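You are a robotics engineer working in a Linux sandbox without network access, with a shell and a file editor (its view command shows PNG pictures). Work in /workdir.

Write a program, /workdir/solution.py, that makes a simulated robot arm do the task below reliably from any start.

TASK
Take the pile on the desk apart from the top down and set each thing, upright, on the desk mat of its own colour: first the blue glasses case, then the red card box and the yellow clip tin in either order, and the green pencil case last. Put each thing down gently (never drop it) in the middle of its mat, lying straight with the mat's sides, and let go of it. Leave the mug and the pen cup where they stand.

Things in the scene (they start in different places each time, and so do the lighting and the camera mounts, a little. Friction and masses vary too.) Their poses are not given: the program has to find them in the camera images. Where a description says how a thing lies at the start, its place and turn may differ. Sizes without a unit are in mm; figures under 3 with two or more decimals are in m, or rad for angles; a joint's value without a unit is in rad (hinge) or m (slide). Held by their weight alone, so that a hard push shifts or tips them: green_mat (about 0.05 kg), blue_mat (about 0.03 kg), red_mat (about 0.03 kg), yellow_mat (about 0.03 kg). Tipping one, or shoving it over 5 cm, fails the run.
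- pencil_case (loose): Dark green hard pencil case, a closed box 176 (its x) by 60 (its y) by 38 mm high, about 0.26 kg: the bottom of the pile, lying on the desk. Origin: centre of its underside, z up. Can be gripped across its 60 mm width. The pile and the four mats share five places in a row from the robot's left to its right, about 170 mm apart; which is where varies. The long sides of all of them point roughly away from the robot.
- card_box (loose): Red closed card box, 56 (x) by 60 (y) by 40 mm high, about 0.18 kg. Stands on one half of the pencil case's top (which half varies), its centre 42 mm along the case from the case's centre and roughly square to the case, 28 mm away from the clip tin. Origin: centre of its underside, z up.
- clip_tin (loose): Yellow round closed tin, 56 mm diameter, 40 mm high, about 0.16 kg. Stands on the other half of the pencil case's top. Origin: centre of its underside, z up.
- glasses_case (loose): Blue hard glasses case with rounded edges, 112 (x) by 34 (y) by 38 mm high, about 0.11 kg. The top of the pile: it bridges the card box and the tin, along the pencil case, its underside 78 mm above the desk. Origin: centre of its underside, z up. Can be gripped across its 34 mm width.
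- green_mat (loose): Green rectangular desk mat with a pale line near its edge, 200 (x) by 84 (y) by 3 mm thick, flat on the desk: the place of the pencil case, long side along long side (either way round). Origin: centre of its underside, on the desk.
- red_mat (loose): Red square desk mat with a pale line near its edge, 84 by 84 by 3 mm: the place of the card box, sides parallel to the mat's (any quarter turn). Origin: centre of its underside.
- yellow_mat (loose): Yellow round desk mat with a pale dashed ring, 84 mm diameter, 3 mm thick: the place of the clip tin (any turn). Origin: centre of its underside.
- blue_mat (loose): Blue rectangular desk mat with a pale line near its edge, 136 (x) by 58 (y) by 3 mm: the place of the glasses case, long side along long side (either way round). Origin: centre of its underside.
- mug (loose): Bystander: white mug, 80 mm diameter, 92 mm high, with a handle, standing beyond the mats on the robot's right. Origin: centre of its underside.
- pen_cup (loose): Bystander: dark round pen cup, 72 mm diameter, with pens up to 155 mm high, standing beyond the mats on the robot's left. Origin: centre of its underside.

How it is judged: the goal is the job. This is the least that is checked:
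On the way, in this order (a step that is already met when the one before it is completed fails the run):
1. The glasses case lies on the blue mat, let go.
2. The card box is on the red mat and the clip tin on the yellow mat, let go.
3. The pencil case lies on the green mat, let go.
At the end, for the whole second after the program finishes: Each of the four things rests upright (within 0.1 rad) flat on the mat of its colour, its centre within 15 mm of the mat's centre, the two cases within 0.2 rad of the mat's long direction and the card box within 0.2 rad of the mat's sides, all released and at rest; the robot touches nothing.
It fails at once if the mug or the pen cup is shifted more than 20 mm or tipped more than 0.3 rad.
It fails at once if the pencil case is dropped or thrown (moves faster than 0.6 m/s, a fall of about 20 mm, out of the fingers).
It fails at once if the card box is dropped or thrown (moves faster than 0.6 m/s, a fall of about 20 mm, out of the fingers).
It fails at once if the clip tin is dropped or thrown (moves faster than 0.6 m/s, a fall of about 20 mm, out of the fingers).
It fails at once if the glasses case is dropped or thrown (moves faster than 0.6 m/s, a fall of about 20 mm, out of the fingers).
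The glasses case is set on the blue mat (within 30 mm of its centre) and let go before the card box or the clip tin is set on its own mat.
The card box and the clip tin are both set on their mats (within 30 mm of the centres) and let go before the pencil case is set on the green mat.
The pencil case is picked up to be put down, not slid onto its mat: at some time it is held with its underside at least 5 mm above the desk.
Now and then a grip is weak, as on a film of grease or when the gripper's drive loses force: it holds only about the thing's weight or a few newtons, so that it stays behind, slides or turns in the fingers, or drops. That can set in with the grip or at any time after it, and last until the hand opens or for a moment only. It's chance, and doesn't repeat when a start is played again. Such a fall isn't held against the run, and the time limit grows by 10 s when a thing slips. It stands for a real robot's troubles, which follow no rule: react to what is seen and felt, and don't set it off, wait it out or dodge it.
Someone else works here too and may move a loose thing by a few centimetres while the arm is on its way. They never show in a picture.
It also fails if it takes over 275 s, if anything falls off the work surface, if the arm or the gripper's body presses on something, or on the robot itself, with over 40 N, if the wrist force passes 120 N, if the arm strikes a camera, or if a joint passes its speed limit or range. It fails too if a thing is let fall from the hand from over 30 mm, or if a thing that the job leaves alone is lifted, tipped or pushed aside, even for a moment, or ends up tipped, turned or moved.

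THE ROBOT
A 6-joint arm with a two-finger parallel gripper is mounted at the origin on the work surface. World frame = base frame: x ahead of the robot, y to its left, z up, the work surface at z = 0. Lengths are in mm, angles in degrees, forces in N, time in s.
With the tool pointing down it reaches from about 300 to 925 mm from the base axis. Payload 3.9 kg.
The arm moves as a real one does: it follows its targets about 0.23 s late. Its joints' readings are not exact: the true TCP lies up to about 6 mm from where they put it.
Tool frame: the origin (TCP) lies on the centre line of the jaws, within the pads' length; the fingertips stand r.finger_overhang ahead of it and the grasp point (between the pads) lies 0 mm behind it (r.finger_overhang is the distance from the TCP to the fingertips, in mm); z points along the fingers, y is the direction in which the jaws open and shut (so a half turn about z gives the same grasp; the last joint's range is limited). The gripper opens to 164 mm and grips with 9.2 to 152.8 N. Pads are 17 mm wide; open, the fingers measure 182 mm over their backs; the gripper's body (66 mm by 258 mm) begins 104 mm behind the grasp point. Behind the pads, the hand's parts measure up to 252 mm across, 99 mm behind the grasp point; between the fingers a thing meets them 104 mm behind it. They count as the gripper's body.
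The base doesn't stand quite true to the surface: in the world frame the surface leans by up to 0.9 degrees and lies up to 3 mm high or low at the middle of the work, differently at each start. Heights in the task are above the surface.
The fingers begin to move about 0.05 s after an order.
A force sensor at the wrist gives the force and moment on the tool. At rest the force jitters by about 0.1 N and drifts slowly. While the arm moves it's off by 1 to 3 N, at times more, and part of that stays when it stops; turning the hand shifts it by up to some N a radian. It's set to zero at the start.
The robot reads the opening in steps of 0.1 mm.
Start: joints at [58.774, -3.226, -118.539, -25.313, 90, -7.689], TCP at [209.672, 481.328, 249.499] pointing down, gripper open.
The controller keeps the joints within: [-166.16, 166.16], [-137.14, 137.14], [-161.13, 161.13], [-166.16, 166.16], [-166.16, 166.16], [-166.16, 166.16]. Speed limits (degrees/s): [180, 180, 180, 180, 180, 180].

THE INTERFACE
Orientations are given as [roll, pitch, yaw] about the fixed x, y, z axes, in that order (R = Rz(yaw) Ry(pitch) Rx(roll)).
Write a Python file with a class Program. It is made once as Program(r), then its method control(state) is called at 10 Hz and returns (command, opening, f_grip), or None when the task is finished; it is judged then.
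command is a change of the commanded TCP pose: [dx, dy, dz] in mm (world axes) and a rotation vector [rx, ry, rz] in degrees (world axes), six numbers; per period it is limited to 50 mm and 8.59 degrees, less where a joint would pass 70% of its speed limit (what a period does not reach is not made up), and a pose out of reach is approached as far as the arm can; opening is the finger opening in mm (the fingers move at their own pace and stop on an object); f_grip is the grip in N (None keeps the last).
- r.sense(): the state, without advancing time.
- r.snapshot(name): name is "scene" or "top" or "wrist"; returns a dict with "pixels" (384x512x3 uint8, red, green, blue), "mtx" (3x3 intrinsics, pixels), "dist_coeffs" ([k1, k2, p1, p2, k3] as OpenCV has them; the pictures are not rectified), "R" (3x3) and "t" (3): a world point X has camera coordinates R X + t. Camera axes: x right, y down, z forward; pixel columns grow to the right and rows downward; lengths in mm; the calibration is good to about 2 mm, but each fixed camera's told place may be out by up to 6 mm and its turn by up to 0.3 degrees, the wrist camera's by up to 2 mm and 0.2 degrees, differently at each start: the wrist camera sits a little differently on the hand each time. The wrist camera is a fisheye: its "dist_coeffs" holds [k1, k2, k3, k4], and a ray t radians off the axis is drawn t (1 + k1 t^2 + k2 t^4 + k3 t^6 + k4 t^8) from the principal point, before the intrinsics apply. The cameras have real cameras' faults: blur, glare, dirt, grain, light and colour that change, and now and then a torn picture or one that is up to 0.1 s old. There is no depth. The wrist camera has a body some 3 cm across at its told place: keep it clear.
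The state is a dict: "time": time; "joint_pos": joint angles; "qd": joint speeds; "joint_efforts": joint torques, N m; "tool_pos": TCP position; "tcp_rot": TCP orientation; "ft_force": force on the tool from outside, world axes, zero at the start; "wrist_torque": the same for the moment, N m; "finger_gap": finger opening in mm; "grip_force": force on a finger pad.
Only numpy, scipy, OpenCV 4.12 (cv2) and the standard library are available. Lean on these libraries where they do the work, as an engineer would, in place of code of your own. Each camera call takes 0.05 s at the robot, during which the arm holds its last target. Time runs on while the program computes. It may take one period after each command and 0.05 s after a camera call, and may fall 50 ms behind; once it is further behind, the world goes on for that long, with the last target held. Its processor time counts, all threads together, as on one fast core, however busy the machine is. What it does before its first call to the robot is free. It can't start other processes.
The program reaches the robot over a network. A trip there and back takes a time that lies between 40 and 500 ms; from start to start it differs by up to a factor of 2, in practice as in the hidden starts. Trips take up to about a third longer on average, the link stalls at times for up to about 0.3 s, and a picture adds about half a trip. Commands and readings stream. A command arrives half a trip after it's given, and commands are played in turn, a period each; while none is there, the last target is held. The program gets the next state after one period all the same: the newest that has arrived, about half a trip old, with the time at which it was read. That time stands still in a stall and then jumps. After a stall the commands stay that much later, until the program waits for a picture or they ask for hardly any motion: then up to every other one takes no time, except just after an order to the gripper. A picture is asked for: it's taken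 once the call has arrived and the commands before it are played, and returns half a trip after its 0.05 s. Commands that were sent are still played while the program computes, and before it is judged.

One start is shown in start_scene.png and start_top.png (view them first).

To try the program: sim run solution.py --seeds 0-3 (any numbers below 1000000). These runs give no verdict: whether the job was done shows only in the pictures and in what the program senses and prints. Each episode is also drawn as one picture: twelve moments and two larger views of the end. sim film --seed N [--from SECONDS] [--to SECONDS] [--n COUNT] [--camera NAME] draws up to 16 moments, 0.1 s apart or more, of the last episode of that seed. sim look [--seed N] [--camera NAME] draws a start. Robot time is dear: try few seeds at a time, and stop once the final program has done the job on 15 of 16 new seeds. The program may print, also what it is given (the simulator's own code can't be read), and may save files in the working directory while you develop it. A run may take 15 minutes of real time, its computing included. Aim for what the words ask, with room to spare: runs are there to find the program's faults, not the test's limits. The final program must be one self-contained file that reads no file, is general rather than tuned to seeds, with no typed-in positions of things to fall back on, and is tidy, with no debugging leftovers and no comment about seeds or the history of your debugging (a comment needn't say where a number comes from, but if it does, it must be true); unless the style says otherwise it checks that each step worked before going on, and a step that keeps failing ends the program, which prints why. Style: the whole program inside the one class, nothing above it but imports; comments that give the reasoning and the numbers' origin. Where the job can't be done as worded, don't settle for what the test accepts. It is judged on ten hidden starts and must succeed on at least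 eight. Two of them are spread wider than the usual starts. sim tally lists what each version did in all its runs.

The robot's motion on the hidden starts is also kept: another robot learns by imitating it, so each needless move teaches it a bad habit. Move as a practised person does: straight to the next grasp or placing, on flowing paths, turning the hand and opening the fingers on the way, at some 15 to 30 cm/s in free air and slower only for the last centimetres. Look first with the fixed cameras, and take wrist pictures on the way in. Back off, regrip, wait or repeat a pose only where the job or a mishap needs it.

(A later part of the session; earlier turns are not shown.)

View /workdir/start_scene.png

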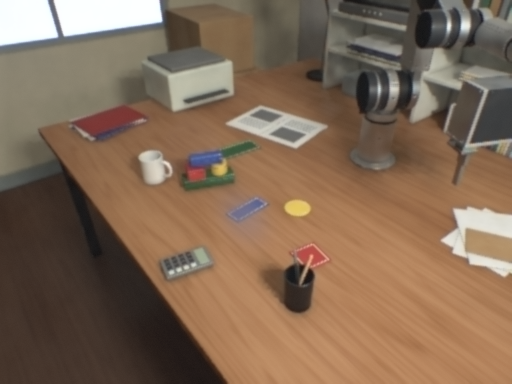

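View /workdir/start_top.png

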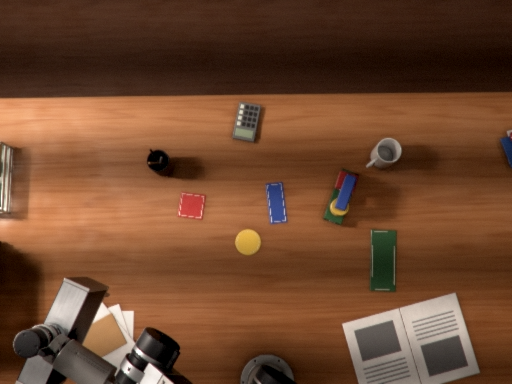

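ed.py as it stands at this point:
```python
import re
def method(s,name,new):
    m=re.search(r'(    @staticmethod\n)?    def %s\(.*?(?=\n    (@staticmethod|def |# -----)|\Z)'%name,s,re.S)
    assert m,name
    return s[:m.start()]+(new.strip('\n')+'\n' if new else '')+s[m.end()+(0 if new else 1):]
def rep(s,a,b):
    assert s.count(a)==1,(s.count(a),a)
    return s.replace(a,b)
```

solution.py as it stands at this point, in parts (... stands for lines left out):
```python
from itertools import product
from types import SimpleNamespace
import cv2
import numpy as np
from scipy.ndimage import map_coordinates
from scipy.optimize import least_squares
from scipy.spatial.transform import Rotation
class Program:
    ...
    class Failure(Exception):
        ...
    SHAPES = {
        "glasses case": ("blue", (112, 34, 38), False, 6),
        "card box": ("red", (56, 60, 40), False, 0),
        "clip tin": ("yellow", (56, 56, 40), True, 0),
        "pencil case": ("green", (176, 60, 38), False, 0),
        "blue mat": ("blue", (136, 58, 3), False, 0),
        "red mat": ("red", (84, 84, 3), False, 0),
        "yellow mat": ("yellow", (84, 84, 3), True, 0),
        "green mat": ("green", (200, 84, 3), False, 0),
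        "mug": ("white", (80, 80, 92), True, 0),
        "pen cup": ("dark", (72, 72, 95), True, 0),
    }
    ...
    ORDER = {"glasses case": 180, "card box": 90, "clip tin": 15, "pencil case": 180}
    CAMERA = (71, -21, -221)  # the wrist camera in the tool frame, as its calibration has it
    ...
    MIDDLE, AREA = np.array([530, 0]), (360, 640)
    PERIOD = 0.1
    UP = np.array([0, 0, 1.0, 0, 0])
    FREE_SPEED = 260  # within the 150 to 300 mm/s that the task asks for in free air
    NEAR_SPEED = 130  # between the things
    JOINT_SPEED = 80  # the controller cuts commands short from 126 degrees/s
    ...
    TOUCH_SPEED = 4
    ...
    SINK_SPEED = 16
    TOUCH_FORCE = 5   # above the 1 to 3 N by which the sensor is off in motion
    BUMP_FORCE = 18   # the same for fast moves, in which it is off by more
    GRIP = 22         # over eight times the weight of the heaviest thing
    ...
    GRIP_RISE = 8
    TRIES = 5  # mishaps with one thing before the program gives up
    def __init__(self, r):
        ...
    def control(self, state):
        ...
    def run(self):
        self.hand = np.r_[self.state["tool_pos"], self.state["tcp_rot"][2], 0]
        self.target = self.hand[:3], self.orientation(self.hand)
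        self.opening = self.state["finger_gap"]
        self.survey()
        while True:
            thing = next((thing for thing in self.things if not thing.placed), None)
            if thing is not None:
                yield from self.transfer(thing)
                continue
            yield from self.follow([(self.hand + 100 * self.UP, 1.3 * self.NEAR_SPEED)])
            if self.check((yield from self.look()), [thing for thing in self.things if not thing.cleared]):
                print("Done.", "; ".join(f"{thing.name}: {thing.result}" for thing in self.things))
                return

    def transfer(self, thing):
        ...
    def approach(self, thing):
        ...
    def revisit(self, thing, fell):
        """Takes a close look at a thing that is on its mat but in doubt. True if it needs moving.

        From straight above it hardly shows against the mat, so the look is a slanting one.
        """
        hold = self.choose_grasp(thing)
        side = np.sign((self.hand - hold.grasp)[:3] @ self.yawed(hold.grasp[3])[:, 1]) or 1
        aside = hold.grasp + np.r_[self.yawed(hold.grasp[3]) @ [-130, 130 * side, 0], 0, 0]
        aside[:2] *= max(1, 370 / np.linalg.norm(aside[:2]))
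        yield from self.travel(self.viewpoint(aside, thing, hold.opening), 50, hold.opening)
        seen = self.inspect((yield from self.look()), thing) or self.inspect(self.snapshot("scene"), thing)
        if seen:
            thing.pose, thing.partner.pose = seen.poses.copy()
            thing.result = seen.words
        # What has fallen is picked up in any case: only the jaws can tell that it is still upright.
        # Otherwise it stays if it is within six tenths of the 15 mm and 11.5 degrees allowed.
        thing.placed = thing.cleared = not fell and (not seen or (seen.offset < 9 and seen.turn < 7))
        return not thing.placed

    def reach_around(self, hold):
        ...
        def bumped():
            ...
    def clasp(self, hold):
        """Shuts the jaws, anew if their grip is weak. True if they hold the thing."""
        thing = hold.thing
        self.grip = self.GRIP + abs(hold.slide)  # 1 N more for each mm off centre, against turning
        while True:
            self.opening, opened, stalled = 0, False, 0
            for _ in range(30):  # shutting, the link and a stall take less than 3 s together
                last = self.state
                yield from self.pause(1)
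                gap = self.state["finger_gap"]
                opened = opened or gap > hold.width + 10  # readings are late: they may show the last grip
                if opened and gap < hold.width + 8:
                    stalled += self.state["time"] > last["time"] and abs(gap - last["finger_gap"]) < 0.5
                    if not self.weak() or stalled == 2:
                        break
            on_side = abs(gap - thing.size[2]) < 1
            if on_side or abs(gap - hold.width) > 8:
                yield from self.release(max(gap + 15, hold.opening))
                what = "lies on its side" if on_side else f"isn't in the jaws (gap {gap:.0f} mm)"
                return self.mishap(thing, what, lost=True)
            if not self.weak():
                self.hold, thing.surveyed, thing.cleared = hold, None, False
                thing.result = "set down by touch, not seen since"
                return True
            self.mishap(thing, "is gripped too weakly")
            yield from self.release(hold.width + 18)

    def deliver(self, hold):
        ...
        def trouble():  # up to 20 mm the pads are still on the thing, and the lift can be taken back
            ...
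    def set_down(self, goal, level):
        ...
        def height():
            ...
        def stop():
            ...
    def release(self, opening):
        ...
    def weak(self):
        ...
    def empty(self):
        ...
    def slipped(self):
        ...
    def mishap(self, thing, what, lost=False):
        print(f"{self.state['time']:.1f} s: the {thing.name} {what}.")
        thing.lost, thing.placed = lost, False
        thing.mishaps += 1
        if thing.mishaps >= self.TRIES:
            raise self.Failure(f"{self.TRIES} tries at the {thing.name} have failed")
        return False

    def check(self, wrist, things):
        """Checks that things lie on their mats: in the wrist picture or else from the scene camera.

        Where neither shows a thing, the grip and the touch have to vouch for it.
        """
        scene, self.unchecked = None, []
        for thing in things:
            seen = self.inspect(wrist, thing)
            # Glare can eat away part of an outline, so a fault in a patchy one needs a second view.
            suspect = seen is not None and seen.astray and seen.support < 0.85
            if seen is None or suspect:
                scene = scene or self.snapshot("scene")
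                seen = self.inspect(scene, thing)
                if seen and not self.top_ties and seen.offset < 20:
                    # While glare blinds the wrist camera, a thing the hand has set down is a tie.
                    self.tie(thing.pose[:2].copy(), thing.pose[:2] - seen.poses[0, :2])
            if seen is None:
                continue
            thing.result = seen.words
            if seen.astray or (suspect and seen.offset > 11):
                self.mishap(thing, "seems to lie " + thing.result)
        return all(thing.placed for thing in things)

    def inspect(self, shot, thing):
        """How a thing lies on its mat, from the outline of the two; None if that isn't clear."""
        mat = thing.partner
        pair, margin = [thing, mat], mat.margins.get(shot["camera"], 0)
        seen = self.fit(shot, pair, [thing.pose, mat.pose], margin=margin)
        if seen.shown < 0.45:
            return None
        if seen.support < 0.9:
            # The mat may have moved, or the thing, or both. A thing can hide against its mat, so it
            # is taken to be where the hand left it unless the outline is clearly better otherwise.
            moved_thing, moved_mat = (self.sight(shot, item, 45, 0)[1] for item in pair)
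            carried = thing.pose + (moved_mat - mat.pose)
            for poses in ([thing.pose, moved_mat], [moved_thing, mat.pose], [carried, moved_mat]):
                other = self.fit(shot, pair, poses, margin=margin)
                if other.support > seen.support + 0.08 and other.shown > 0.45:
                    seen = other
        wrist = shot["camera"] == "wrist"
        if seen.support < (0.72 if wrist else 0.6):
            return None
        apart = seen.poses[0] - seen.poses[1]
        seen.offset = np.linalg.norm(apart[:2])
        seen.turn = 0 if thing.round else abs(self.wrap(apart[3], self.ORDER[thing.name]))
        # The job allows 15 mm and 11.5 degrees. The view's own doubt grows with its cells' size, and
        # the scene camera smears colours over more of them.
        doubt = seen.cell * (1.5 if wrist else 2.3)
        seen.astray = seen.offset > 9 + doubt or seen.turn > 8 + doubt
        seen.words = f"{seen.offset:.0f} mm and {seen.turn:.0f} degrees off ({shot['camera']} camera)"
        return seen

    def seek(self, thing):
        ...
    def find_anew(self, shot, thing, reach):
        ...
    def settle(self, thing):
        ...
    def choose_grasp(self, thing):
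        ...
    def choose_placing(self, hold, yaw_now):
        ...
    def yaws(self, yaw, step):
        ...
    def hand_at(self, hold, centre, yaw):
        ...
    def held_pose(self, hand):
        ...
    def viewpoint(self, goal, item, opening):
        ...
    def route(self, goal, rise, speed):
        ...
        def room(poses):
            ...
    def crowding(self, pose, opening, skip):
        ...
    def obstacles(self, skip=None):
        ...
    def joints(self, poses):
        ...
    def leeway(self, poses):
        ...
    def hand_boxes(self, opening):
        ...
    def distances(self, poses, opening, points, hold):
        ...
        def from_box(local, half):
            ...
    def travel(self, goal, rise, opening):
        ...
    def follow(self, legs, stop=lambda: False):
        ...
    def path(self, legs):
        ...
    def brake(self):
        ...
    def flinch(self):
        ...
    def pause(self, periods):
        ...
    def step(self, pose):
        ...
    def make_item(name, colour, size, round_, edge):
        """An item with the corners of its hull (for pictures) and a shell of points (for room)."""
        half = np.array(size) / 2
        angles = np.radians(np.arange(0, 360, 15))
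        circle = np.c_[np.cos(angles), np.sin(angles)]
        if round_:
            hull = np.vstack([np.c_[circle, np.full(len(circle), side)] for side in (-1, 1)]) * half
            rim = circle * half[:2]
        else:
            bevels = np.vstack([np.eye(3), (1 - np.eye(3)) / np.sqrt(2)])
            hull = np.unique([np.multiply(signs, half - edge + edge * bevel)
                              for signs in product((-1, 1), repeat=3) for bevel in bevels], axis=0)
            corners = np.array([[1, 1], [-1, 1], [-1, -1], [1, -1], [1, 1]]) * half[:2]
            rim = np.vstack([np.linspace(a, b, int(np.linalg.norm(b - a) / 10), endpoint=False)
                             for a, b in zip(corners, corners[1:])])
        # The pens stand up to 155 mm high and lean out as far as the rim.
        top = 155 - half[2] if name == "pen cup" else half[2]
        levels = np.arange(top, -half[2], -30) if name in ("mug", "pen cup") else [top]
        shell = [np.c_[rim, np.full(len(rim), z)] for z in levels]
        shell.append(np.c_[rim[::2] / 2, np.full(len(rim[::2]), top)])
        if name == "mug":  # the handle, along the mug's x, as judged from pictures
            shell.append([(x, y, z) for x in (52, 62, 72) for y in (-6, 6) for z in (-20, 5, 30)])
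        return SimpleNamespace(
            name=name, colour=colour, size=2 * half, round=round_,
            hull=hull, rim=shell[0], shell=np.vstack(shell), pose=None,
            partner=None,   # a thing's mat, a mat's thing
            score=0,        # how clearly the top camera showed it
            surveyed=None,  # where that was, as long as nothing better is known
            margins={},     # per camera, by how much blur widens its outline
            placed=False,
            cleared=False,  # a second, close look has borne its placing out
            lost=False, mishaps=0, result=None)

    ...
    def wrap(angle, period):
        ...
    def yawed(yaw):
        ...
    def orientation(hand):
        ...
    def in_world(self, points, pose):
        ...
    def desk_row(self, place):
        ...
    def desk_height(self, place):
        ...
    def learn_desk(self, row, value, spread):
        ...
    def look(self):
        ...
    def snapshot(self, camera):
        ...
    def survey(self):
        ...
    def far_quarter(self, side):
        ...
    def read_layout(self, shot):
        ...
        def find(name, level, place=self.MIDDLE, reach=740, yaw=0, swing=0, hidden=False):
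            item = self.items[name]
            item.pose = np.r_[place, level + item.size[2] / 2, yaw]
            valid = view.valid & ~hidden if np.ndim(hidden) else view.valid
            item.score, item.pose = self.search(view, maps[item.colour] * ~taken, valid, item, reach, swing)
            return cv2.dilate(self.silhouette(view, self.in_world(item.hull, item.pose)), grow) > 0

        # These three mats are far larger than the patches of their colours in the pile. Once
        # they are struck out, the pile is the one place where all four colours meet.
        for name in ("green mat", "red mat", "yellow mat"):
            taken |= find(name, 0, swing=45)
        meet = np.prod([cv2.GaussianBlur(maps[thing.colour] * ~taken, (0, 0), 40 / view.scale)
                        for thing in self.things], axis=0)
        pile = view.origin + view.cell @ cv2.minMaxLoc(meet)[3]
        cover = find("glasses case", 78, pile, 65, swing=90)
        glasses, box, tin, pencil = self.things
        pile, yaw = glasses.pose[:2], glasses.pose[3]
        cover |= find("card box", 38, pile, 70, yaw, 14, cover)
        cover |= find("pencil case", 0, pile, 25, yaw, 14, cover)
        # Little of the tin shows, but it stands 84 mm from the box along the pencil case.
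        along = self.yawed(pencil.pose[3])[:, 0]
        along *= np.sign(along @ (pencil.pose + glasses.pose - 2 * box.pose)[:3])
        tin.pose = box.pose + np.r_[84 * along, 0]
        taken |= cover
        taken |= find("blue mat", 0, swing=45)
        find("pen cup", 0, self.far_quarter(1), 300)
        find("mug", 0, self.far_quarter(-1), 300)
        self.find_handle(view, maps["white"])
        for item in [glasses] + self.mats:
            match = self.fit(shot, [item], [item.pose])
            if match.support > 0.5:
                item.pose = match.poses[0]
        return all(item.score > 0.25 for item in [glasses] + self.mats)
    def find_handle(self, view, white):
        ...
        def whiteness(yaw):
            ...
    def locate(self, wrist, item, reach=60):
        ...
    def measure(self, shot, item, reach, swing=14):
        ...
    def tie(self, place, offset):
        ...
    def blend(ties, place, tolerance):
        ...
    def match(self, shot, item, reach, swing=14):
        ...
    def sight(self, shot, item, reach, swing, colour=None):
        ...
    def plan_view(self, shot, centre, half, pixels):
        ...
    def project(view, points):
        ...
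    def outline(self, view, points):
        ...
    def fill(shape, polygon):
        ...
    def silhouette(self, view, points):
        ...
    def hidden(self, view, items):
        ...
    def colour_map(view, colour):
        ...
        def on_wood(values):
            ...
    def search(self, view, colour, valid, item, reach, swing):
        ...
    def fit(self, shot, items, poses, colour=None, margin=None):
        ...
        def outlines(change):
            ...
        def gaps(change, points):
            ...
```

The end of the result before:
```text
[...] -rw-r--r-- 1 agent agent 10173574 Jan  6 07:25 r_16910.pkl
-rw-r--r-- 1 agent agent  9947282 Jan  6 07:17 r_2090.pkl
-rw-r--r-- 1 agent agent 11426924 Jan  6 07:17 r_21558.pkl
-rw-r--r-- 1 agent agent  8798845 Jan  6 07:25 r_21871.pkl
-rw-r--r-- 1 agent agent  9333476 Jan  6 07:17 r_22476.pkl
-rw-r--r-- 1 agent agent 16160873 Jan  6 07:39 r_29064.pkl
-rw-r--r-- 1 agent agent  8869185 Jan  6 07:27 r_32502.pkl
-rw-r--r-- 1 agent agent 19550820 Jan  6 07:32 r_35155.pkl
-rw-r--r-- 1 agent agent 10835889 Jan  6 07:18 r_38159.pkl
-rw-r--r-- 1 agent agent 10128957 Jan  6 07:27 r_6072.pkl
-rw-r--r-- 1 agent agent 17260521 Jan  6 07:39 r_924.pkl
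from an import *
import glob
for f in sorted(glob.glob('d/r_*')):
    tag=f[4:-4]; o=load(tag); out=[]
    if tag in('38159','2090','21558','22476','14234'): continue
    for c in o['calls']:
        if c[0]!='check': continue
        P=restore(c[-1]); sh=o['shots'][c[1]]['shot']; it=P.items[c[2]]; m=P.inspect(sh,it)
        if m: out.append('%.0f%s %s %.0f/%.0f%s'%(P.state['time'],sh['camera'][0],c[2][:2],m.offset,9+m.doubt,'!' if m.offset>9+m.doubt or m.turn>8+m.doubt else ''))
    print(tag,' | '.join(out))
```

```bash
cd /workdir && cat an.py | head -40; cat > t20.py <<'EOF'
from an import *
import glob,subprocess,pickle,cv2,numpy as np
def film(seed,t,cam):
    o=subprocess.run(f'sim film --seed {seed} --from {t:.1f} --to {t+0.1:.1f} --n 1 --camera {cam}',shell=True,capture_output=True,text=True).stdout
    im=cv2.imread(o.split()[-1])[:450,:600]
    return cv2.resize(im,(512,384),interpolation=cv2.INTER_AREA)[...,::-1].copy()
tags=[f[4:-4] for f in sorted(glob.glob('d/r_*'))]
firsts={t:load(t)['shots'][0]['shot']['pixels'].astype(float) for t in tags}
out={}
for seed in range(2,15):
    im=film(seed,0,'top').astype(float)
    tag=min(tags,key=lambda t:np.abs((firsts[t]-firsts[t].mean((0,1)))-(im-im.mean((0,1))))[60:].mean())
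    o=load(tag); times=sorted({round(o['shots'][c[1]]['state']['time'],1) for c in o['calls'] if c[0]=='check' and o['shots'][c[1]]['shot']['camera']=='wrist'})
    end=o['log'][-1][0]['time']
    out[tag]=dict(seed=seed,pics={t:film(seed,min(t,end-0.2),'top') for t in times})
    print(seed,tag,times,flush=True)
pickle.dump(out,open('d/tops.pkl','wb'))
EOF
time python3 t20.py
```

```text
import pickle,sys,cv2,numpy as np,time
from solution import Program
np.set_printoptions(precision=1,suppress=True,linewidth=200)
class R: finger_overhang=11.
def load(tag): return pickle.load(open(f'd/r_{tag}.pkl','rb'))
def restore(blob):
    P=Program(R()); items,hold,P.hand,P.state,P.desk,P.top_ties,P.scene_ties=pickle.loads(blob)
    for k,v in items.items():
        for a in ('pose','surveyed','margins','placed','lost'): setattr(P.items[k],a,getattr(v,a,{'scene':getattr(v,'margin',0) or 0}))
    if hold: hold.thing=P.items[hold.thing.name]
    P.hold=hold; return P
def tile(P,shot,its,poses,good,label):
    v=P.plan_view(shot,poses[0],(135,135),1)
    im=v.rgb.copy(); im[~v.valid|P.hidden(v,its)]*=.6; k=220/im.shape[0]; im=cv2.resize(im.astype(np.uint8),(220,220),interpolation=cv2.INTER_CUBIC)
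    for it,p in zip(its,poses): cv2.polylines(im,[np.round(((P.outline(v,P.in_world(it.hull,p))+.5)*k-.5)*16).astype(np.int32)],True,(0,200,200) if good else (255,0,255),1,cv2.LINE_AA,4)
    im=np.ascontiguousarray(im.transpose(1,0,2)[::-1,::-1]); cv2.putText(im,label,(2,12),0,.4,(0,0,0),2); cv2.putText(im,label,(2,12),0,.4,(255,255,255)); return im
def sheet(t,n=8,name='v.png'):
    t=t+[np.zeros_like(t[0])]*(-len(t)%n); cv2.imwrite(name,np.vstack([np.hstack(t[i:i+n]) for i in range(0,len(t),n)])[...,::-1])
if __name__=='__main__':
    o=load(sys.argv[1]); t0,t1=map(float,sys.argv[2:4]); T=[]
    for c in o['calls']:
        P=restore(c[-1]); sh=o['shots'][c[1]]['shot']; it=P.items[c[2]]; t=P.state['time']
        if not t0<=t<=t1: continue
        if c[0]=='match':
            m=P.match(sh,it,c[3],c[4]); T.append(tile(P,sh,[it],[m.pose],m.good,'%.1f %s %s %.2f'%(t,sh['camera'],c[2][:7],m.support)))
        else:
            m=P.inspect(sh,it); T.append(tile(P,sh,[it,it.partner],m.poses if m else [it.pose,it.partner.pose],m,'%.1f ck %s %s'%(t,sh['camera'],'%.2f %.0f'%(m.support,m.offset) if m else '')))
    sheet(T)
2 2090 []
3 21558 []
4 2090 []
5 29064 [16.6, 30.5, 45.2, 58.9, 62.1, 72.8, 77.1, 88.1]
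6 1496 [16.9, 30.0, 43.1, 55.9]
7 2090 []
8 11399 [18.3, 31.7, 48.8, 60.5]
9 29064 [16.6, 30.5, 45.2, 58.9, 62.1, 72.8, 77.1, 88.1]
10 2090 []
11 2090 []
12 29064 [16.6, 30.5, 45.2, 58.9, 62.1, 72.8, 77.1, 88.1]
13 29064 [16.6, 30.5, 45.2, 58.9, 62.1, 72.8, 77.1, 88.1]
14 29064 [16.6, 30.5, 45.2, 58.9, 62.1, 72.8, 77.1, 88.1]

real	1m25.228s
user	0m13.164s
sys	0m3.449s
```

```bash
cd /workdir && cat > t21.py <<'EOF'
from an import *
import glob,subprocess,pickle,cv2,numpy as np
def film(seed,t,cam):
    o=subprocess.run(f'sim film --seed {seed} --from {t:.1f} --to {t+0.1:.1f} --n 1 --camera {cam}',shell=True,capture_output=True,text=True).stdout
    im=cv2.imread(o.split()[-1])[:450,:600]
    return cv2.resize(im,(512,384),interpolation=cv2.INTER_AREA)[...,::-1].copy()
def ch(im):
    im=im.astype(np.float32); c=im/(im.sum(2,keepdims=True)+30); c=c-cv2.GaussianBlur(c,(0,0),15); return c[110:290,100:420].ravel()
tags=[f[4:-4] for f in sorted(glob.glob('d/r_*'))]
firsts={t:load(t)['shots'][0]['shot']['pixels'] for t in tags}
out={}
for seed in range(5,15):
    im=film(seed,0,'top')
    sc={t:np.corrcoef(ch(firsts[t]),ch(im))[0,1] for t in tags}; tag=max(sc,key=sc.get)
    if seed==6: cv2.imwrite('v.png',np.hstack([im,firsts[tag]])[...,::-1])
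    o=load(tag); times=sorted({round(o['shots'][c[1]]['state']['time'],1) for c in o['calls'] if c[0]=='check' and o['shots'][c[1]]['shot']['camera']=='wrist'})
    end=o['log'][-1][0]['time']
    out[tag]=dict(seed=seed,pics={t:film(seed,min(t,end-0.2),'top') for t in times})
    print(seed,tag,round(sc[tag],2),times,flush=True)
pickle.dump(out,open('d/tops.pkl','wb'))
EOF
time python3 t21.py
```

View /workdir/v.png

```text
5 6072 0.25 [15.9, 30.6, 42.0, 54.6]
6 1496 0.23 [16.9, 30.0, 43.1, 55.9]
7 11644 0.19 [17.4, 29.0, 55.7, 77.8, 95.9]
8 11399 0.17 [18.3, 31.7, 48.8, 60.5]
9 32502 0.3 [15.4, 27.5, 40.4, 51.7]
10 6072 0.26 [15.9, 30.6, 42.0, 54.6]
11 21871 0.16 [19.1, 32.5, 47.3, 60.4]
12 11644 0.3 [17.4, 29.0, 55.7, 77.8, 95.9]
13 21871 0.11 [19.1, 32.5, 47.3, 60.4]
14 924 0.21 [15.4, 17.4, 31.5, 43.7, 60.6, 64.4, 75.0, 79.2, 90.3]

real	1m14.270s
user	0m23.058s
sys	0m3.223s
```

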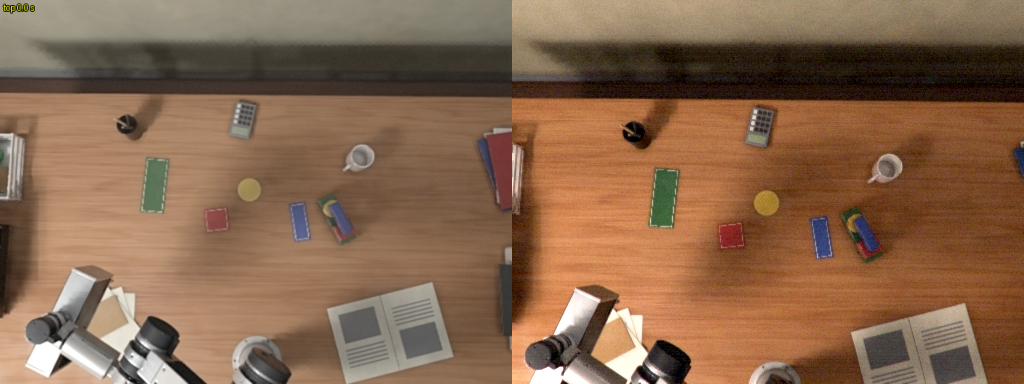

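```bash
cd /workdir && cat > t21.py <<'EOF'
from an import *
import glob,subprocess,pickle,cv2,numpy as np
def film(seed,t,cam):
    o=subprocess.run(f'sim film --seed {seed} --from {t:.1f} --to {t+0.1:.1f} --n 1 --camera {cam}',shell=True,capture_output=True,text=True).stdout
    return cv2.imread(o.split()[-1])[:450,:600,::-1].copy()
sift=cv2.SIFT_create(contrastThreshold=0.01)
def feat(im): return sift.detectAndCompute(cv2.equalizeHist(cv2.cvtColor(im,cv2.COLOR_RGB2GRAY)),None)
def ch(im):
    im=im.astype(np.float32); c=im/(im.sum(2,keepdims=True)+30); c=c-cv2.GaussianBlur(c,(0,0),15); return c[130:270,120:400].ravel()
tags=[f[4:-4] for f in sorted(glob.glob('d/r_*'))]
firsts={t:load(t)['shots'][0]['shot']['pixels'] for t in tags}; F={t:feat(firsts[t]) for t in tags}
out={}
for seed in range(5,15):
    im=film(seed,0,'top'); k,d=feat(im); best=(-1,)
    for t in tags:
        m=[a for a,b in cv2.BFMatcher().knnMatch(d,F[t][1],k=2) if a.distance<.8*b.distance]
        if len(m)<8: continue
        H,inl=cv2.findHomography(np.float32([k[a.queryIdx].pt for a in m]),np.float32([F[t][0][a.trainIdx].pt for a in m]),cv2.RANSAC,2.5)
        if H is None: continue
        c=np.corrcoef(ch(firsts[t]),ch(cv2.warpPerspective(im,H,(512,384))))[0,1]
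        if c>best[0]: best=(c,t,H)
    c,tag,H=best
    mask=np.zeros((384,512),np.uint8); mask[120:280,110:410]=1
    g=lambda x:(lambda y:y-cv2.GaussianBlur(y,(0,0),8))(cv2.cvtColor(x,cv2.COLOR_RGB2GRAY).astype(np.float32))
    w=cv2.warpPerspective(im,H,(512,384))
    cc,W=cv2.findTransformECC(g(w),g(firsts[tag]),np.eye(3,dtype=np.float32),cv2.MOTION_HOMOGRAPHY,(3,60,1e-5),mask,3)
    H=W@H
    o=load(tag); times=sorted({round(o['shots'][c[1]]['state']['time'],1) for c in o['calls'] if c[0]=='check' and o['shots'][c[1]]['shot']['camera']=='wrist'})
    end=o['log'][-1][0]['time']
    out[tag]=dict(seed=seed,pics={t:cv2.warpPerspective(film(seed,min(t,end-0.2),'top'),H,(512,384)) for t in times})
    print(seed,tag,round(c,2),round(cc,2),times,flush=True)
pickle.dump(out,open('d/tops.pkl','wb'))
EOF
python3 t21.py; cat > t22.py <<'EOF'
from an import *
tops=pickle.load(open('d/tops.pkl','rb')); T=[]
for tag,e in tops.items():
    o=load(tag); out=[]
    for c in o['calls']:
        if c[0]!='check': continue
        P=restore(c[-1]); sh=o['shots'][c[1]]['shot']; it=P.items[c[2]]; m=P.inspect(sh,it)
        f=lambda m:'-' if not m else '%.0f/%.0f c%.1f s%.2f%s'%(m.offset,m.turn,m.cell,m.support,'!!' if m.astray else '')
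        if sh['camera']=='wrist':
            t=round(o['shots'][c[1]]['state']['time'],1); top=dict(o['shots'][0]['shot'],pixels=e['pics'][t]); k=P.inspect(top,it)
            out.append('\n   %.0f %s W %s  T %s'%(t,c[2][:2],f(m),f(k)))
        else: out.append('S '+f(m))
    print(e['seed'],'  '.join(out))
EOF
python3 t22.py
```

```text
5 21871 0.94 0.96 [19.1, 32.5, 47.3, 60.4]
6 1496 0.91 0.94 [16.9, 30.0, 43.1, 55.9]
7 16910 0.95 0.96 [17.5, 31.5, 45.5, 56.6]
8 11399 0.95 0.95 [18.3, 31.7, 48.8, 60.5]
9 32502 0.89 0.96 [15.4, 27.5, 40.4, 51.7]
10 6072 0.93 0.97 [15.9, 30.6, 42.0, 54.6]
11 35155 0.85 0.94 [25.0, 44.3, 69.9, 83.9, 94.7]
12 11644 0.95 0.95 [17.4, 29.0, 55.7, 77.8, 95.9]
13 29064 0.9 0.96 [16.6, 30.5, 45.2, 58.9, 62.1, 72.8, 77.1, 88.1]
14 924 0.93 0.94 [15.4, 17.4, 31.5, 43.7, 60.6, 64.4, 75.0, 79.2, 90.3]
5 
   19 gl W 3/2 c3.8 s0.93  T 1/0 c2.5 s0.83  
   32 ca W -  T 1/1 c2.5 s0.74  S 4/1 c4.2 s0.86  
   47 cl W -  T 2/0 c2.5 s0.99  S 3/0 c3.4 s0.96  
   60 gl W 4/0 c2.6 s0.93  T 1/1 c2.5 s0.85  
   60 ca W 3/4 c3.7 s0.96  T 1/2 c2.5 s0.76  
   60 cl W 4/0 c2.0 s0.97  T 1/0 c2.5 s1.00  
   60 pe W 6/0 c1.6 s0.87  T -
6 
   17 gl W 2/0 c1.8 s0.98  T 2/0 c2.5 s0.80  
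   30 ca W -  T 11/4 c2.5 s0.78  S 4/1 c3.6 s0.83  
   43 cl W 5/0 c2.7 s0.73  T 0/0 c2.5 s1.00  
   56 gl W -  T 2/0 c2.5 s0.76  S 3/0 c4.8 s0.81  
   56 ca W -  T 2/2 c2.5 s0.74  S 1/2 c3.6 s0.78  
   56 cl W 11/0 c3.5 s0.82  T 0/0 c2.5 s1.00  S 4/0 c3.7 s0.91  
   56 pe W 1/0 c1.6 s0.99  T -
7 
   18 gl W -  T 1/1 c2.5 s0.83  S 6/2 c5.0 s0.75  
   32 ca W -  T 3/1 c2.6 s0.90  S 3/2 c6.1 s0.81  
   46 cl W -  T 1/0 c2.6 s1.00  S 3/0 c3.3 s1.00  
   57 gl W -  T 1/0 c2.5 s0.85  S 8/1 c5.0 s0.91  
   57 ca W -  T 3/1 c2.6 s0.86  S 5/5 c6.1 s0.82  
   57 cl W -  T 1/0 c2.6 s1.00  S 3/0 c3.3 s1.00  
   57 pe W 0/0 c1.6 s1.00  T -
8 
   18 gl W 2/2 c2.1 s1.00  T 1/1 c2.5 s0.84  
   32 ca W -  T 3/2 c2.5 s0.73  S 4/1 c3.4 s0.82  
   49 cl W -  T 1/0 c2.6 s1.00  S 3/0 c3.0 s0.82  
   60 gl W 3/1 c2.4 s0.99  T 2/1 c2.5 s0.82  
   60 ca W 2/1 c1.7 s0.92  T -  
   60 cl W -  T 0/0 c2.6 s1.00  S 3/0 c3.0 s0.84  
   60 pe W 0/0 c1.6 s1.00  T -
9 
   15 gl W 2/1 c1.8 s1.00  T -  
   28 ca W 1/2 c2.9 s1.00  T 6/4 c2.6 s0.78  
   40 cl W -  T 1/0 c2.7 s1.00  S 4/0 c7.2 s1.00  
   52 gl W -  T -  S 4/0 c3.5 s0.90  
   52 ca W -  T 6/4 c2.6 s0.77  S 8/4 c5.0 s0.86  
   52 cl W -  T 1/0 c2.7 s1.00  S 7/0 c7.2 s1.00  
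   52 pe W 0/0 c1.6 s0.99  T -
10 
   16 gl W 4/0 c2.4 s0.99  T 2/1 c2.5 s0.68  
   31 ca W -  T 1/2 c2.5 s0.65  S 7/0 c5.2 s0.75  
   42 cl W -  T -  S 5/0 c2.7 s1.00  
   55 gl W 4/0 c2.3 s0.92  T 3/0 c2.5 s0.65  
   55 ca W -  T 2/2 c2.5 s0.67  S -  
   55 cl W -  T 0/0 c2.7 s1.00  S 4/0 c2.7 s1.00  
   55 pe W 0/0 c1.6 s0.99  T -
11 
   25 gl W 5/1 c5.1 s1.00  T 1/1 c2.6 s0.86  
   44 ca W 2/1 c2.7 s1.00  T 5/3 c2.5 s0.84  
   70 cl W 14/0 c4.3 s0.81  T 1/0 c2.5 s1.00  S 3/0 c4.3 s1.00  
   84 pe W 15/2 c1.7 s0.95!!  T 7/1 c2.5 s0.93  
   95 gl W 2/2 c3.2 s0.98  T 0/1 c2.6 s0.86  
   95 ca W -  T 0/1 c2.5 s0.81  S 11/3 c4.8 s0.91  
   95 cl W 4/0 c2.0 s1.00  T 2/0 c2.5 s1.00  
   95 pe W 1/0 c1.6 s0.96  T -
12 
   17 gl W 8/1 c1.7 s0.83  T 9/0 c2.5 s0.86  
   29 gl W 2/1 c2.0 s0.99  T 1/1 c2.5 s0.80  
   56 ca W -  T 19/1 c2.5 s0.88!!  S 11/2 c3.1 s0.83  
   78 cl W 10/0 c4.6 s0.98  T 1/0 c2.6 s1.00  
   96 gl W -  T 3/1 c2.5 s0.81  S 3/1 c3.4 s0.90  
   96 ca W 5/3 c4.0 s0.72  T 23/12 c2.5 s0.85!!  
   96 cl W 5/0 c2.0 s1.00  T -  
   96 pe W 2/0 c1.6 s0.90  T -
13 
   17 gl W 25/1 c1.8 s0.78!!  T 11/1 c2.6 s0.87  S 25/6 c5.4 s0.86!!  
   30 ca W -  T 14/1 c2.5 s0.74  S 12/1 c3.8 s0.84  
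   45 cl W -  T 17/0 c2.5 s1.00!!  S 18/0 c3.3 s1.00!!  
   59 gl W 17/0 c9.2 s1.00  T 15/0 c2.6 s0.85  
   59 ca W 12/12 c3.8 s0.77  T 12/0 c2.5 s0.77  S 13/2 c3.8 s0.89  
   59 cl W 20/0 c4.0 s0.86!!  T 17/0 c2.5 s1.00!!  
   59 pe W 23/0 c1.6 s0.99!!  T -  
   62 cl W 20/0 c1.9 s0.97!!  T 16/0 c2.5 s1.00!!  
   73 gl W -  T 14/1 c2.6 s0.86  S 23/2 c5.4 s0.95!!  
   73 ca W -  T -  S 12/0 c3.8 s0.97  
   73 cl W 1/0 c1.6 s0.99  T -  
   73 pe W -  T 16/1 c2.6 s0.71!!  S 21/0 c3.6 s0.91!!  
   77 pe W -  T 25/4 c2.6 s0.64!!  S 22/0 c3.6 s0.91!!  
   88 gl W 17/1 c9.1 s1.00  T 15/0 c2.6 s0.84!!  
   88 ca W 11/13 c3.7 s0.84  T 12/0 c2.5 s0.72  S 11/2 c3.8 s0.95  
   88 cl W 8/0 c3.9 s0.93  T 2/0 c2.5 s1.00  
   88 pe W 0/0 c1.6 s1.00  T -
14 
   15 gl W 17/1 c2.2 s0.92!!  T 15/0 c2.5 s0.91!!  
   17 gl W 19/3 c1.9 s1.00!!  T 14/0 c2.5 s0.83  
   32 ca W -  T 22/2 c2.6 s0.95!!  S 14/6 c4.6 s0.92  
   44 cl W -  T -  S 15/0 c3.3 s1.00  
   61 ca W 12/2 c2.3 s0.81  T 22/1 c2.6 s0.93!!  
   61 cl W -  T 18/0 c2.6 s1.00!!  S 15/0 c3.3 s1.00  
   61 pe W -  T 14/2 c2.5 s0.90  S 13/1 c5.3 s0.92  
   64 ca W 25/7 c1.9 s0.98!!  T 13/4 c2.6 s0.86  
   75 ca W 1/1 c1.6 s0.99  T 7/3 c2.6 s0.75  
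   75 cl W -  T 18/0 c2.6 s1.00!!  S 19/0 c3.3 s1.00!!  
   75 pe W 18/0 c2.1 s0.98!!  T -  
   79 cl W 21/0 c1.8 s0.86!!  T 18/0 c2.6 s1.00!!  
   90 ca W -  T 1/3 c2.6 s0.72  S 2/5 c4.5 s0.89  
   90 cl W 0/0 c1.6 s1.00  T 20/0 c2.6 s1.00!!  
   90 pe W -  T 27/1 c2.5 s0.92!!  S 21/0 c5.3 s0.91
```

```bash
cd /workdir && cat > t23.py <<'EOF'
from an import *
tops=pickle.load(open('d/tops.pkl','rb')); T=[]
for tag,e in tops.items():
    if e['seed'] not in (6,12,14): continue
    o=load(tag)
    for c in o['calls']:
        if c[0]!='check': continue
        P=restore(c[-1]); sh=o['shots'][c[1]]['shot']; it=P.items[c[2]]
        t=round(o['shots'][c[1]]['state']['time'],1)
        if sh['camera']=='wrist' and (c[2]=='card box' and e['seed']!=14 or e['seed']==14 and t>89):
            top=dict(o['shots'][0]['shot'],pixels=e['pics'][t]); m=P.inspect(top,it)
            T.append(tile(P,top,[it,it.partner],m.poses if m else [it.pose,it.partner.pose],m,'%d %.0f %s'%(e['seed'],t,'%.2f %.0f'%(m.support,m.offset) if m else '')))
sheet(T,4); cv2.imwrite('v.png',cv2.resize(cv2.imread('v.png'),None,fx=1.7,fy=1.7))
EOF
python3 t23.py
```

View /workdir/v.png

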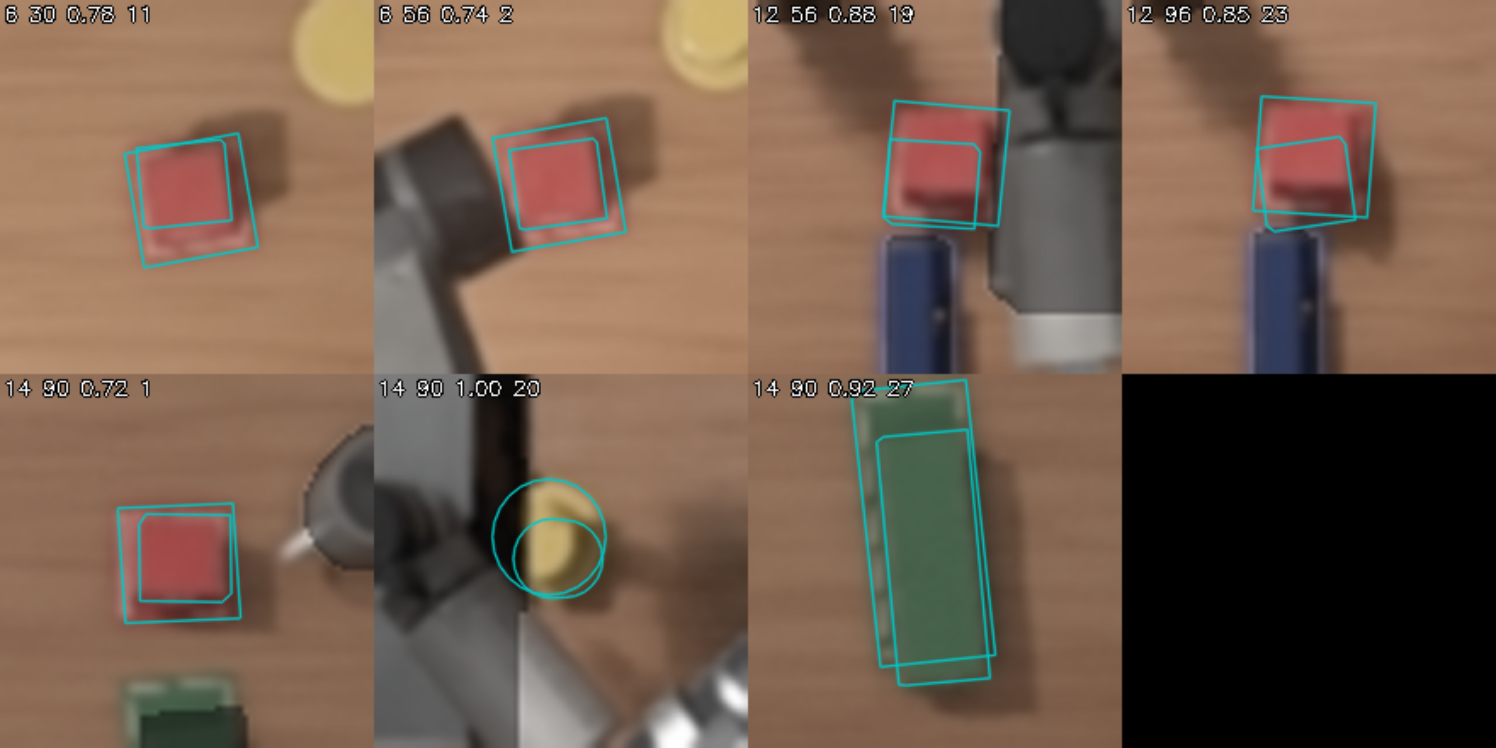

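```bash
cd /workdir && cp solution.py bak_v9.py && cat > e31.py <<'EOF'
from ed import *
s=open('solution.py').read()
s=method(s,'check','''
    def check(self, wrist, things):
        """Checks that things lie on their mats, each with the first camera that shows it.

        Glare, a slant or a neighbour can bend an outline, so unless the view is a sharp one, a
        fault is put to the next camera before the arm goes back for it. Where no picture shows a
        thing, the grip and the touch have to vouch for it.
        """
        shots, self.unchecked = {"wrist": wrist}, []
        for thing in things:
            fault = None
            for camera in ("wrist", "scene", "top"):
                shots[camera] = shots.get(camera) or self.snapshot(camera)
                seen = self.inspect(shots[camera], thing)
                if seen is None:
                    continue
                if camera == "scene" and not self.top_ties and seen.offset < 20:
                    # While glare blinds the wrist camera, a thing the hand has set down is a tie.
                    self.tie(thing.pose[:2].copy(), thing.pose[:2] - seen.poses[0, :2])
                if not (seen.astray or (fault and seen.offset > 10)):
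                    thing.views.append(seen)
                    fault = None
                    break
                sure = fault or (seen.doubt < 3.5 and seen.support > 0.85)
                fault = seen.words
                if sure:
                    break
            if fault:
                self.mishap(thing, "seems to lie " + fault)
        return all(thing.placed for thing in things)
''')
s=rep(s,'''        doubt = seen.cell * (1.5 if wrist else 2.3)
        seen.astray = seen.offset > 9 + doubt or seen.turn > 8 + doubt
''','''        seen.doubt = seen.cell * (1.5 if wrist else 2.3)
        seen.astray = seen.offset > 9 + seen.doubt or seen.turn > 8 + seen.doubt
''')
s=rep(s,'''        # the scene camera smears colours over more of them.
''','''        # the fixed cameras smear colours over more of them.
''')
s=rep(s,'''                print("Done.", "; ".join(f"{thing.name}: {thing.result}" for thing in self.things))
                return
''','''                break
        for thing in self.things:
            best = min(thing.views, key=lambda seen: seen.doubt, default=None)
            print(f"The {thing.name} is on its mat,", best.words if best else "by touch; no picture shows it")
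''')
s=rep(s,'''            thing.result = seen.words
        # What has fallen''','''            thing.views.append(seen)
        # What has fallen''')
s=rep(s,'''                self.hold, thing.surveyed, thing.cleared = hold, None, False
                thing.result = "set down by touch, not seen since"
''','''                self.hold, thing.surveyed, thing.cleared, thing.views = hold, None, False, []
''')
s=rep(s,'''            placed=False,
            cleared=False,  # a second, close look has borne its placing out
            lost=False, mishaps=0, result=None)
''','''            views=[],       # what pictures have shown of it since it was set down
            cleared=False,  # a second, close look has borne its placing out
            placed=False, lost=False, mishaps=0)
''')
s=rep(s,'''                item.pose = match.poses[0]
        return all(item.score''','''                item.pose, item.margins["top"] = match.poses[0], match.margin
        return all(item.score''')
open('solution.py','w').write(s)
EOF
python3 e31.py; awk 'length>110' solution.py; grep -n "result\b" solution.py
cat > t24.py <<'EOF'
from an import *
tops=pickle.load(open('d/tops.pkl','rb'))
for tag,e in tops.items():
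    o=load(tag); out=[]
    for c in o['calls']:
        if c[0]!='check' or o['shots'][c[1]]['shot']['camera']!='wrist': continue
        P=restore(c[-1]); sh=o['shots'][c[1]]['shot']; it=P.items[c[2]]; t=round(o['shots'][c[1]]['state']['time'],1)
        nxt=o['shots'][c[1]+1]['shot'] if c[1]+1<len(o['shots']) else None
        blank=dict(o['shots'][1]['shot']); blank['pixels']=np.full_like(blank['pixels'],(160,110,70))
        used=[]
        def snap(cam):
            used.append(cam[0]); return dict(o['shots'][0]['shot'],pixels=e['pics'][t]) if cam=='top' else nxt if nxt and nxt['camera']=='scene' else blank
        P.snapshot=snap; al=[]; P.mishap=lambda th,w:al.append(w)
        P.check(sh,[it]); out.append('%.0f %s w%s %s'%(t,c[2][:2],''.join(used),'ALARM' if al else '%.0f'%it.views[-1].offset if it.views else '?'))
    print(e['seed'],' | '.join(out))
EOF
python3 t24.py; OMP_NUM_THREADS=1 python3 fake.py 2>&1 | grep -v "^The" | awk '{print $2}' | sort | uniq -c
python3 - <<'EOF'
from an import *
import glob
for f in sorted(glob.glob('d/r_*')):
    o=load(f[4:-4]); P=Program(R()); P.hand=o['shots'][0]['hand']; P.state=o['shots'][0]['state']; P.read_layout(o['shots'][0]['shot']); print([round(m.margins.get('top',9),1) for m in P.mats],end=' ')
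EOF
```

```text
617:        result = [from_box(local - centre, half) for centre, half in self.hand_boxes(opening)]
621:            result.append(from_box(local, hold.thing.size / 2))
622:        return np.min(result, axis=0)
1059:        result has the poses, the share of the visible outline that lies on an edge (`support`)
1115:            result = least_squares(lambda x: np.r_[np.arcsinh(gaps(x, edges)) / 2, x / priors], change,
1117:            change = result.x
1118:        variances = np.diag(np.linalg.inv(result.jac.T @ result.jac)).reshape(-1, 5)
5 19 gl w 3 | 32 ca ws 4 | 47 cl ws 3 | 60 gl w 4 | 60 ca w 3 | 60 cl w 4 | 60 pe w 6
6 17 gl w 2 | 30 ca ws 4 | 43 cl w 5 | 56 gl ws 3 | 56 ca ws 1 | 56 cl w 11 | 56 pe w 1
7 18 gl ws 6 | 32 ca ws 3 | 46 cl ws 3 | 57 gl ws 8 | 57 ca ws 5 | 57 cl ws 3 | 57 pe w 0
8 18 gl w 2 | 32 ca ws 4 | 49 cl ws 3 | 60 gl w 3 | 60 ca w 2 | 60 cl ws 3 | 60 pe w 0
9 15 gl w 2 | 28 ca w 1 | 40 cl ws 4 | 52 gl ws 4 | 52 ca ws 8 | 52 cl ws 7 | 52 pe w 0
10 16 gl w 4 | 31 ca ws 7 | 42 cl ws 5 | 55 gl w 4 | 55 ca wst 2 | 55 cl ws 4 | 55 pe w 0
11 25 gl w 5 | 44 ca w 2 | 70 cl w 14 | 84 pe w ALARM | 95 gl w 2 | 95 ca ws 11 | 95 cl w 4 | 95 pe w 1
12 17 gl w 8 | 29 gl w 2 | 56 ca ws 11 | 78 cl w 10 | 96 gl ws 3 | 96 ca w 5 | 96 cl w 5 | 96 pe w 2
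13 17 gl ws ALARM | 30 ca ws 12 | 45 cl wst ALARM | 59 gl w 17 | 59 ca w 12 | 59 cl ws ALARM | 59 pe w ALARM | 62 cl w ALARM | 73 gl wst ALARM | 73 ca ws 12 | 73 cl w 1 | 73 pe wst ALARM | 77 pe wst ALARM | 88 gl w 17 | 88 ca w 11 | 88 cl w 8 | 88 pe w 0
14 15 gl w ALARM | 17 gl w ALARM | 32 ca ws 14 | 44 cl ws 15 | 61 ca w 12 | 61 cl ws 15 | 61 pe ws 13 | 64 ca w ALARM | 75 ca w 1 | 75 cl wst ALARM | 75 pe w ALARM | 79 cl w ALARM | 90 ca ws 2 | 90 cl w 0 | 90 pe ws 21
     40 True
[np.float64(-1.5), np.float64(0.2), np.float64(0.7), np.float64(-1.8)] [np.float64(-0.9), np.float64(-0.7), np.float64(0.7), np.float64(-2.6)] [np.float64(-0.9), np.float64(0.3), np.float64(0.8), np.float64(-1.1)] [np.float64(-1.9), np.float64(0.4), np.float64(1.0), np.float64(-2.5)] [np.float64(-1.6), np.float64(0.3), np.float64(0.4), np.float64(-1.8)] [np.float64(-1.8), np.float64(-0.3), np.float64(1.0), np.float64(-1.9)] [np.float64(-1.5), np.float64(-0.0), np.float64(0.3), np.float64(-1.3)] [np.float64(-0.3), np.float64(0.5), np.float64(0.6), np.float64(-0.8)] [np.float64(-1.8), np.float64(-0.5), np.float64(0.6), np.float64(-2.0)] [np.float64(-1.5), np.float64(-1.5), np.float64(0.6), np.float64(-1.8)] [np.float64(-2.0), np.float64(-1.2), np.float64(0.1), np.float64(-1.9)] [np.float64(-1.3), np.float64(-0.1), np.float64(0.3), np.float64(-0.9)] [np.float64(-0.9), np.float64(-0.8), np.float64(0.7), np.float64(-1.4)] [np.float64(-1.7), np.float64(-2.0), np.float64(0.2), np.float64(-2.6)] [np.float64(-1.1), np.float64(-1.0), np.float64(0.6), np.float64(-1.0)]
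```

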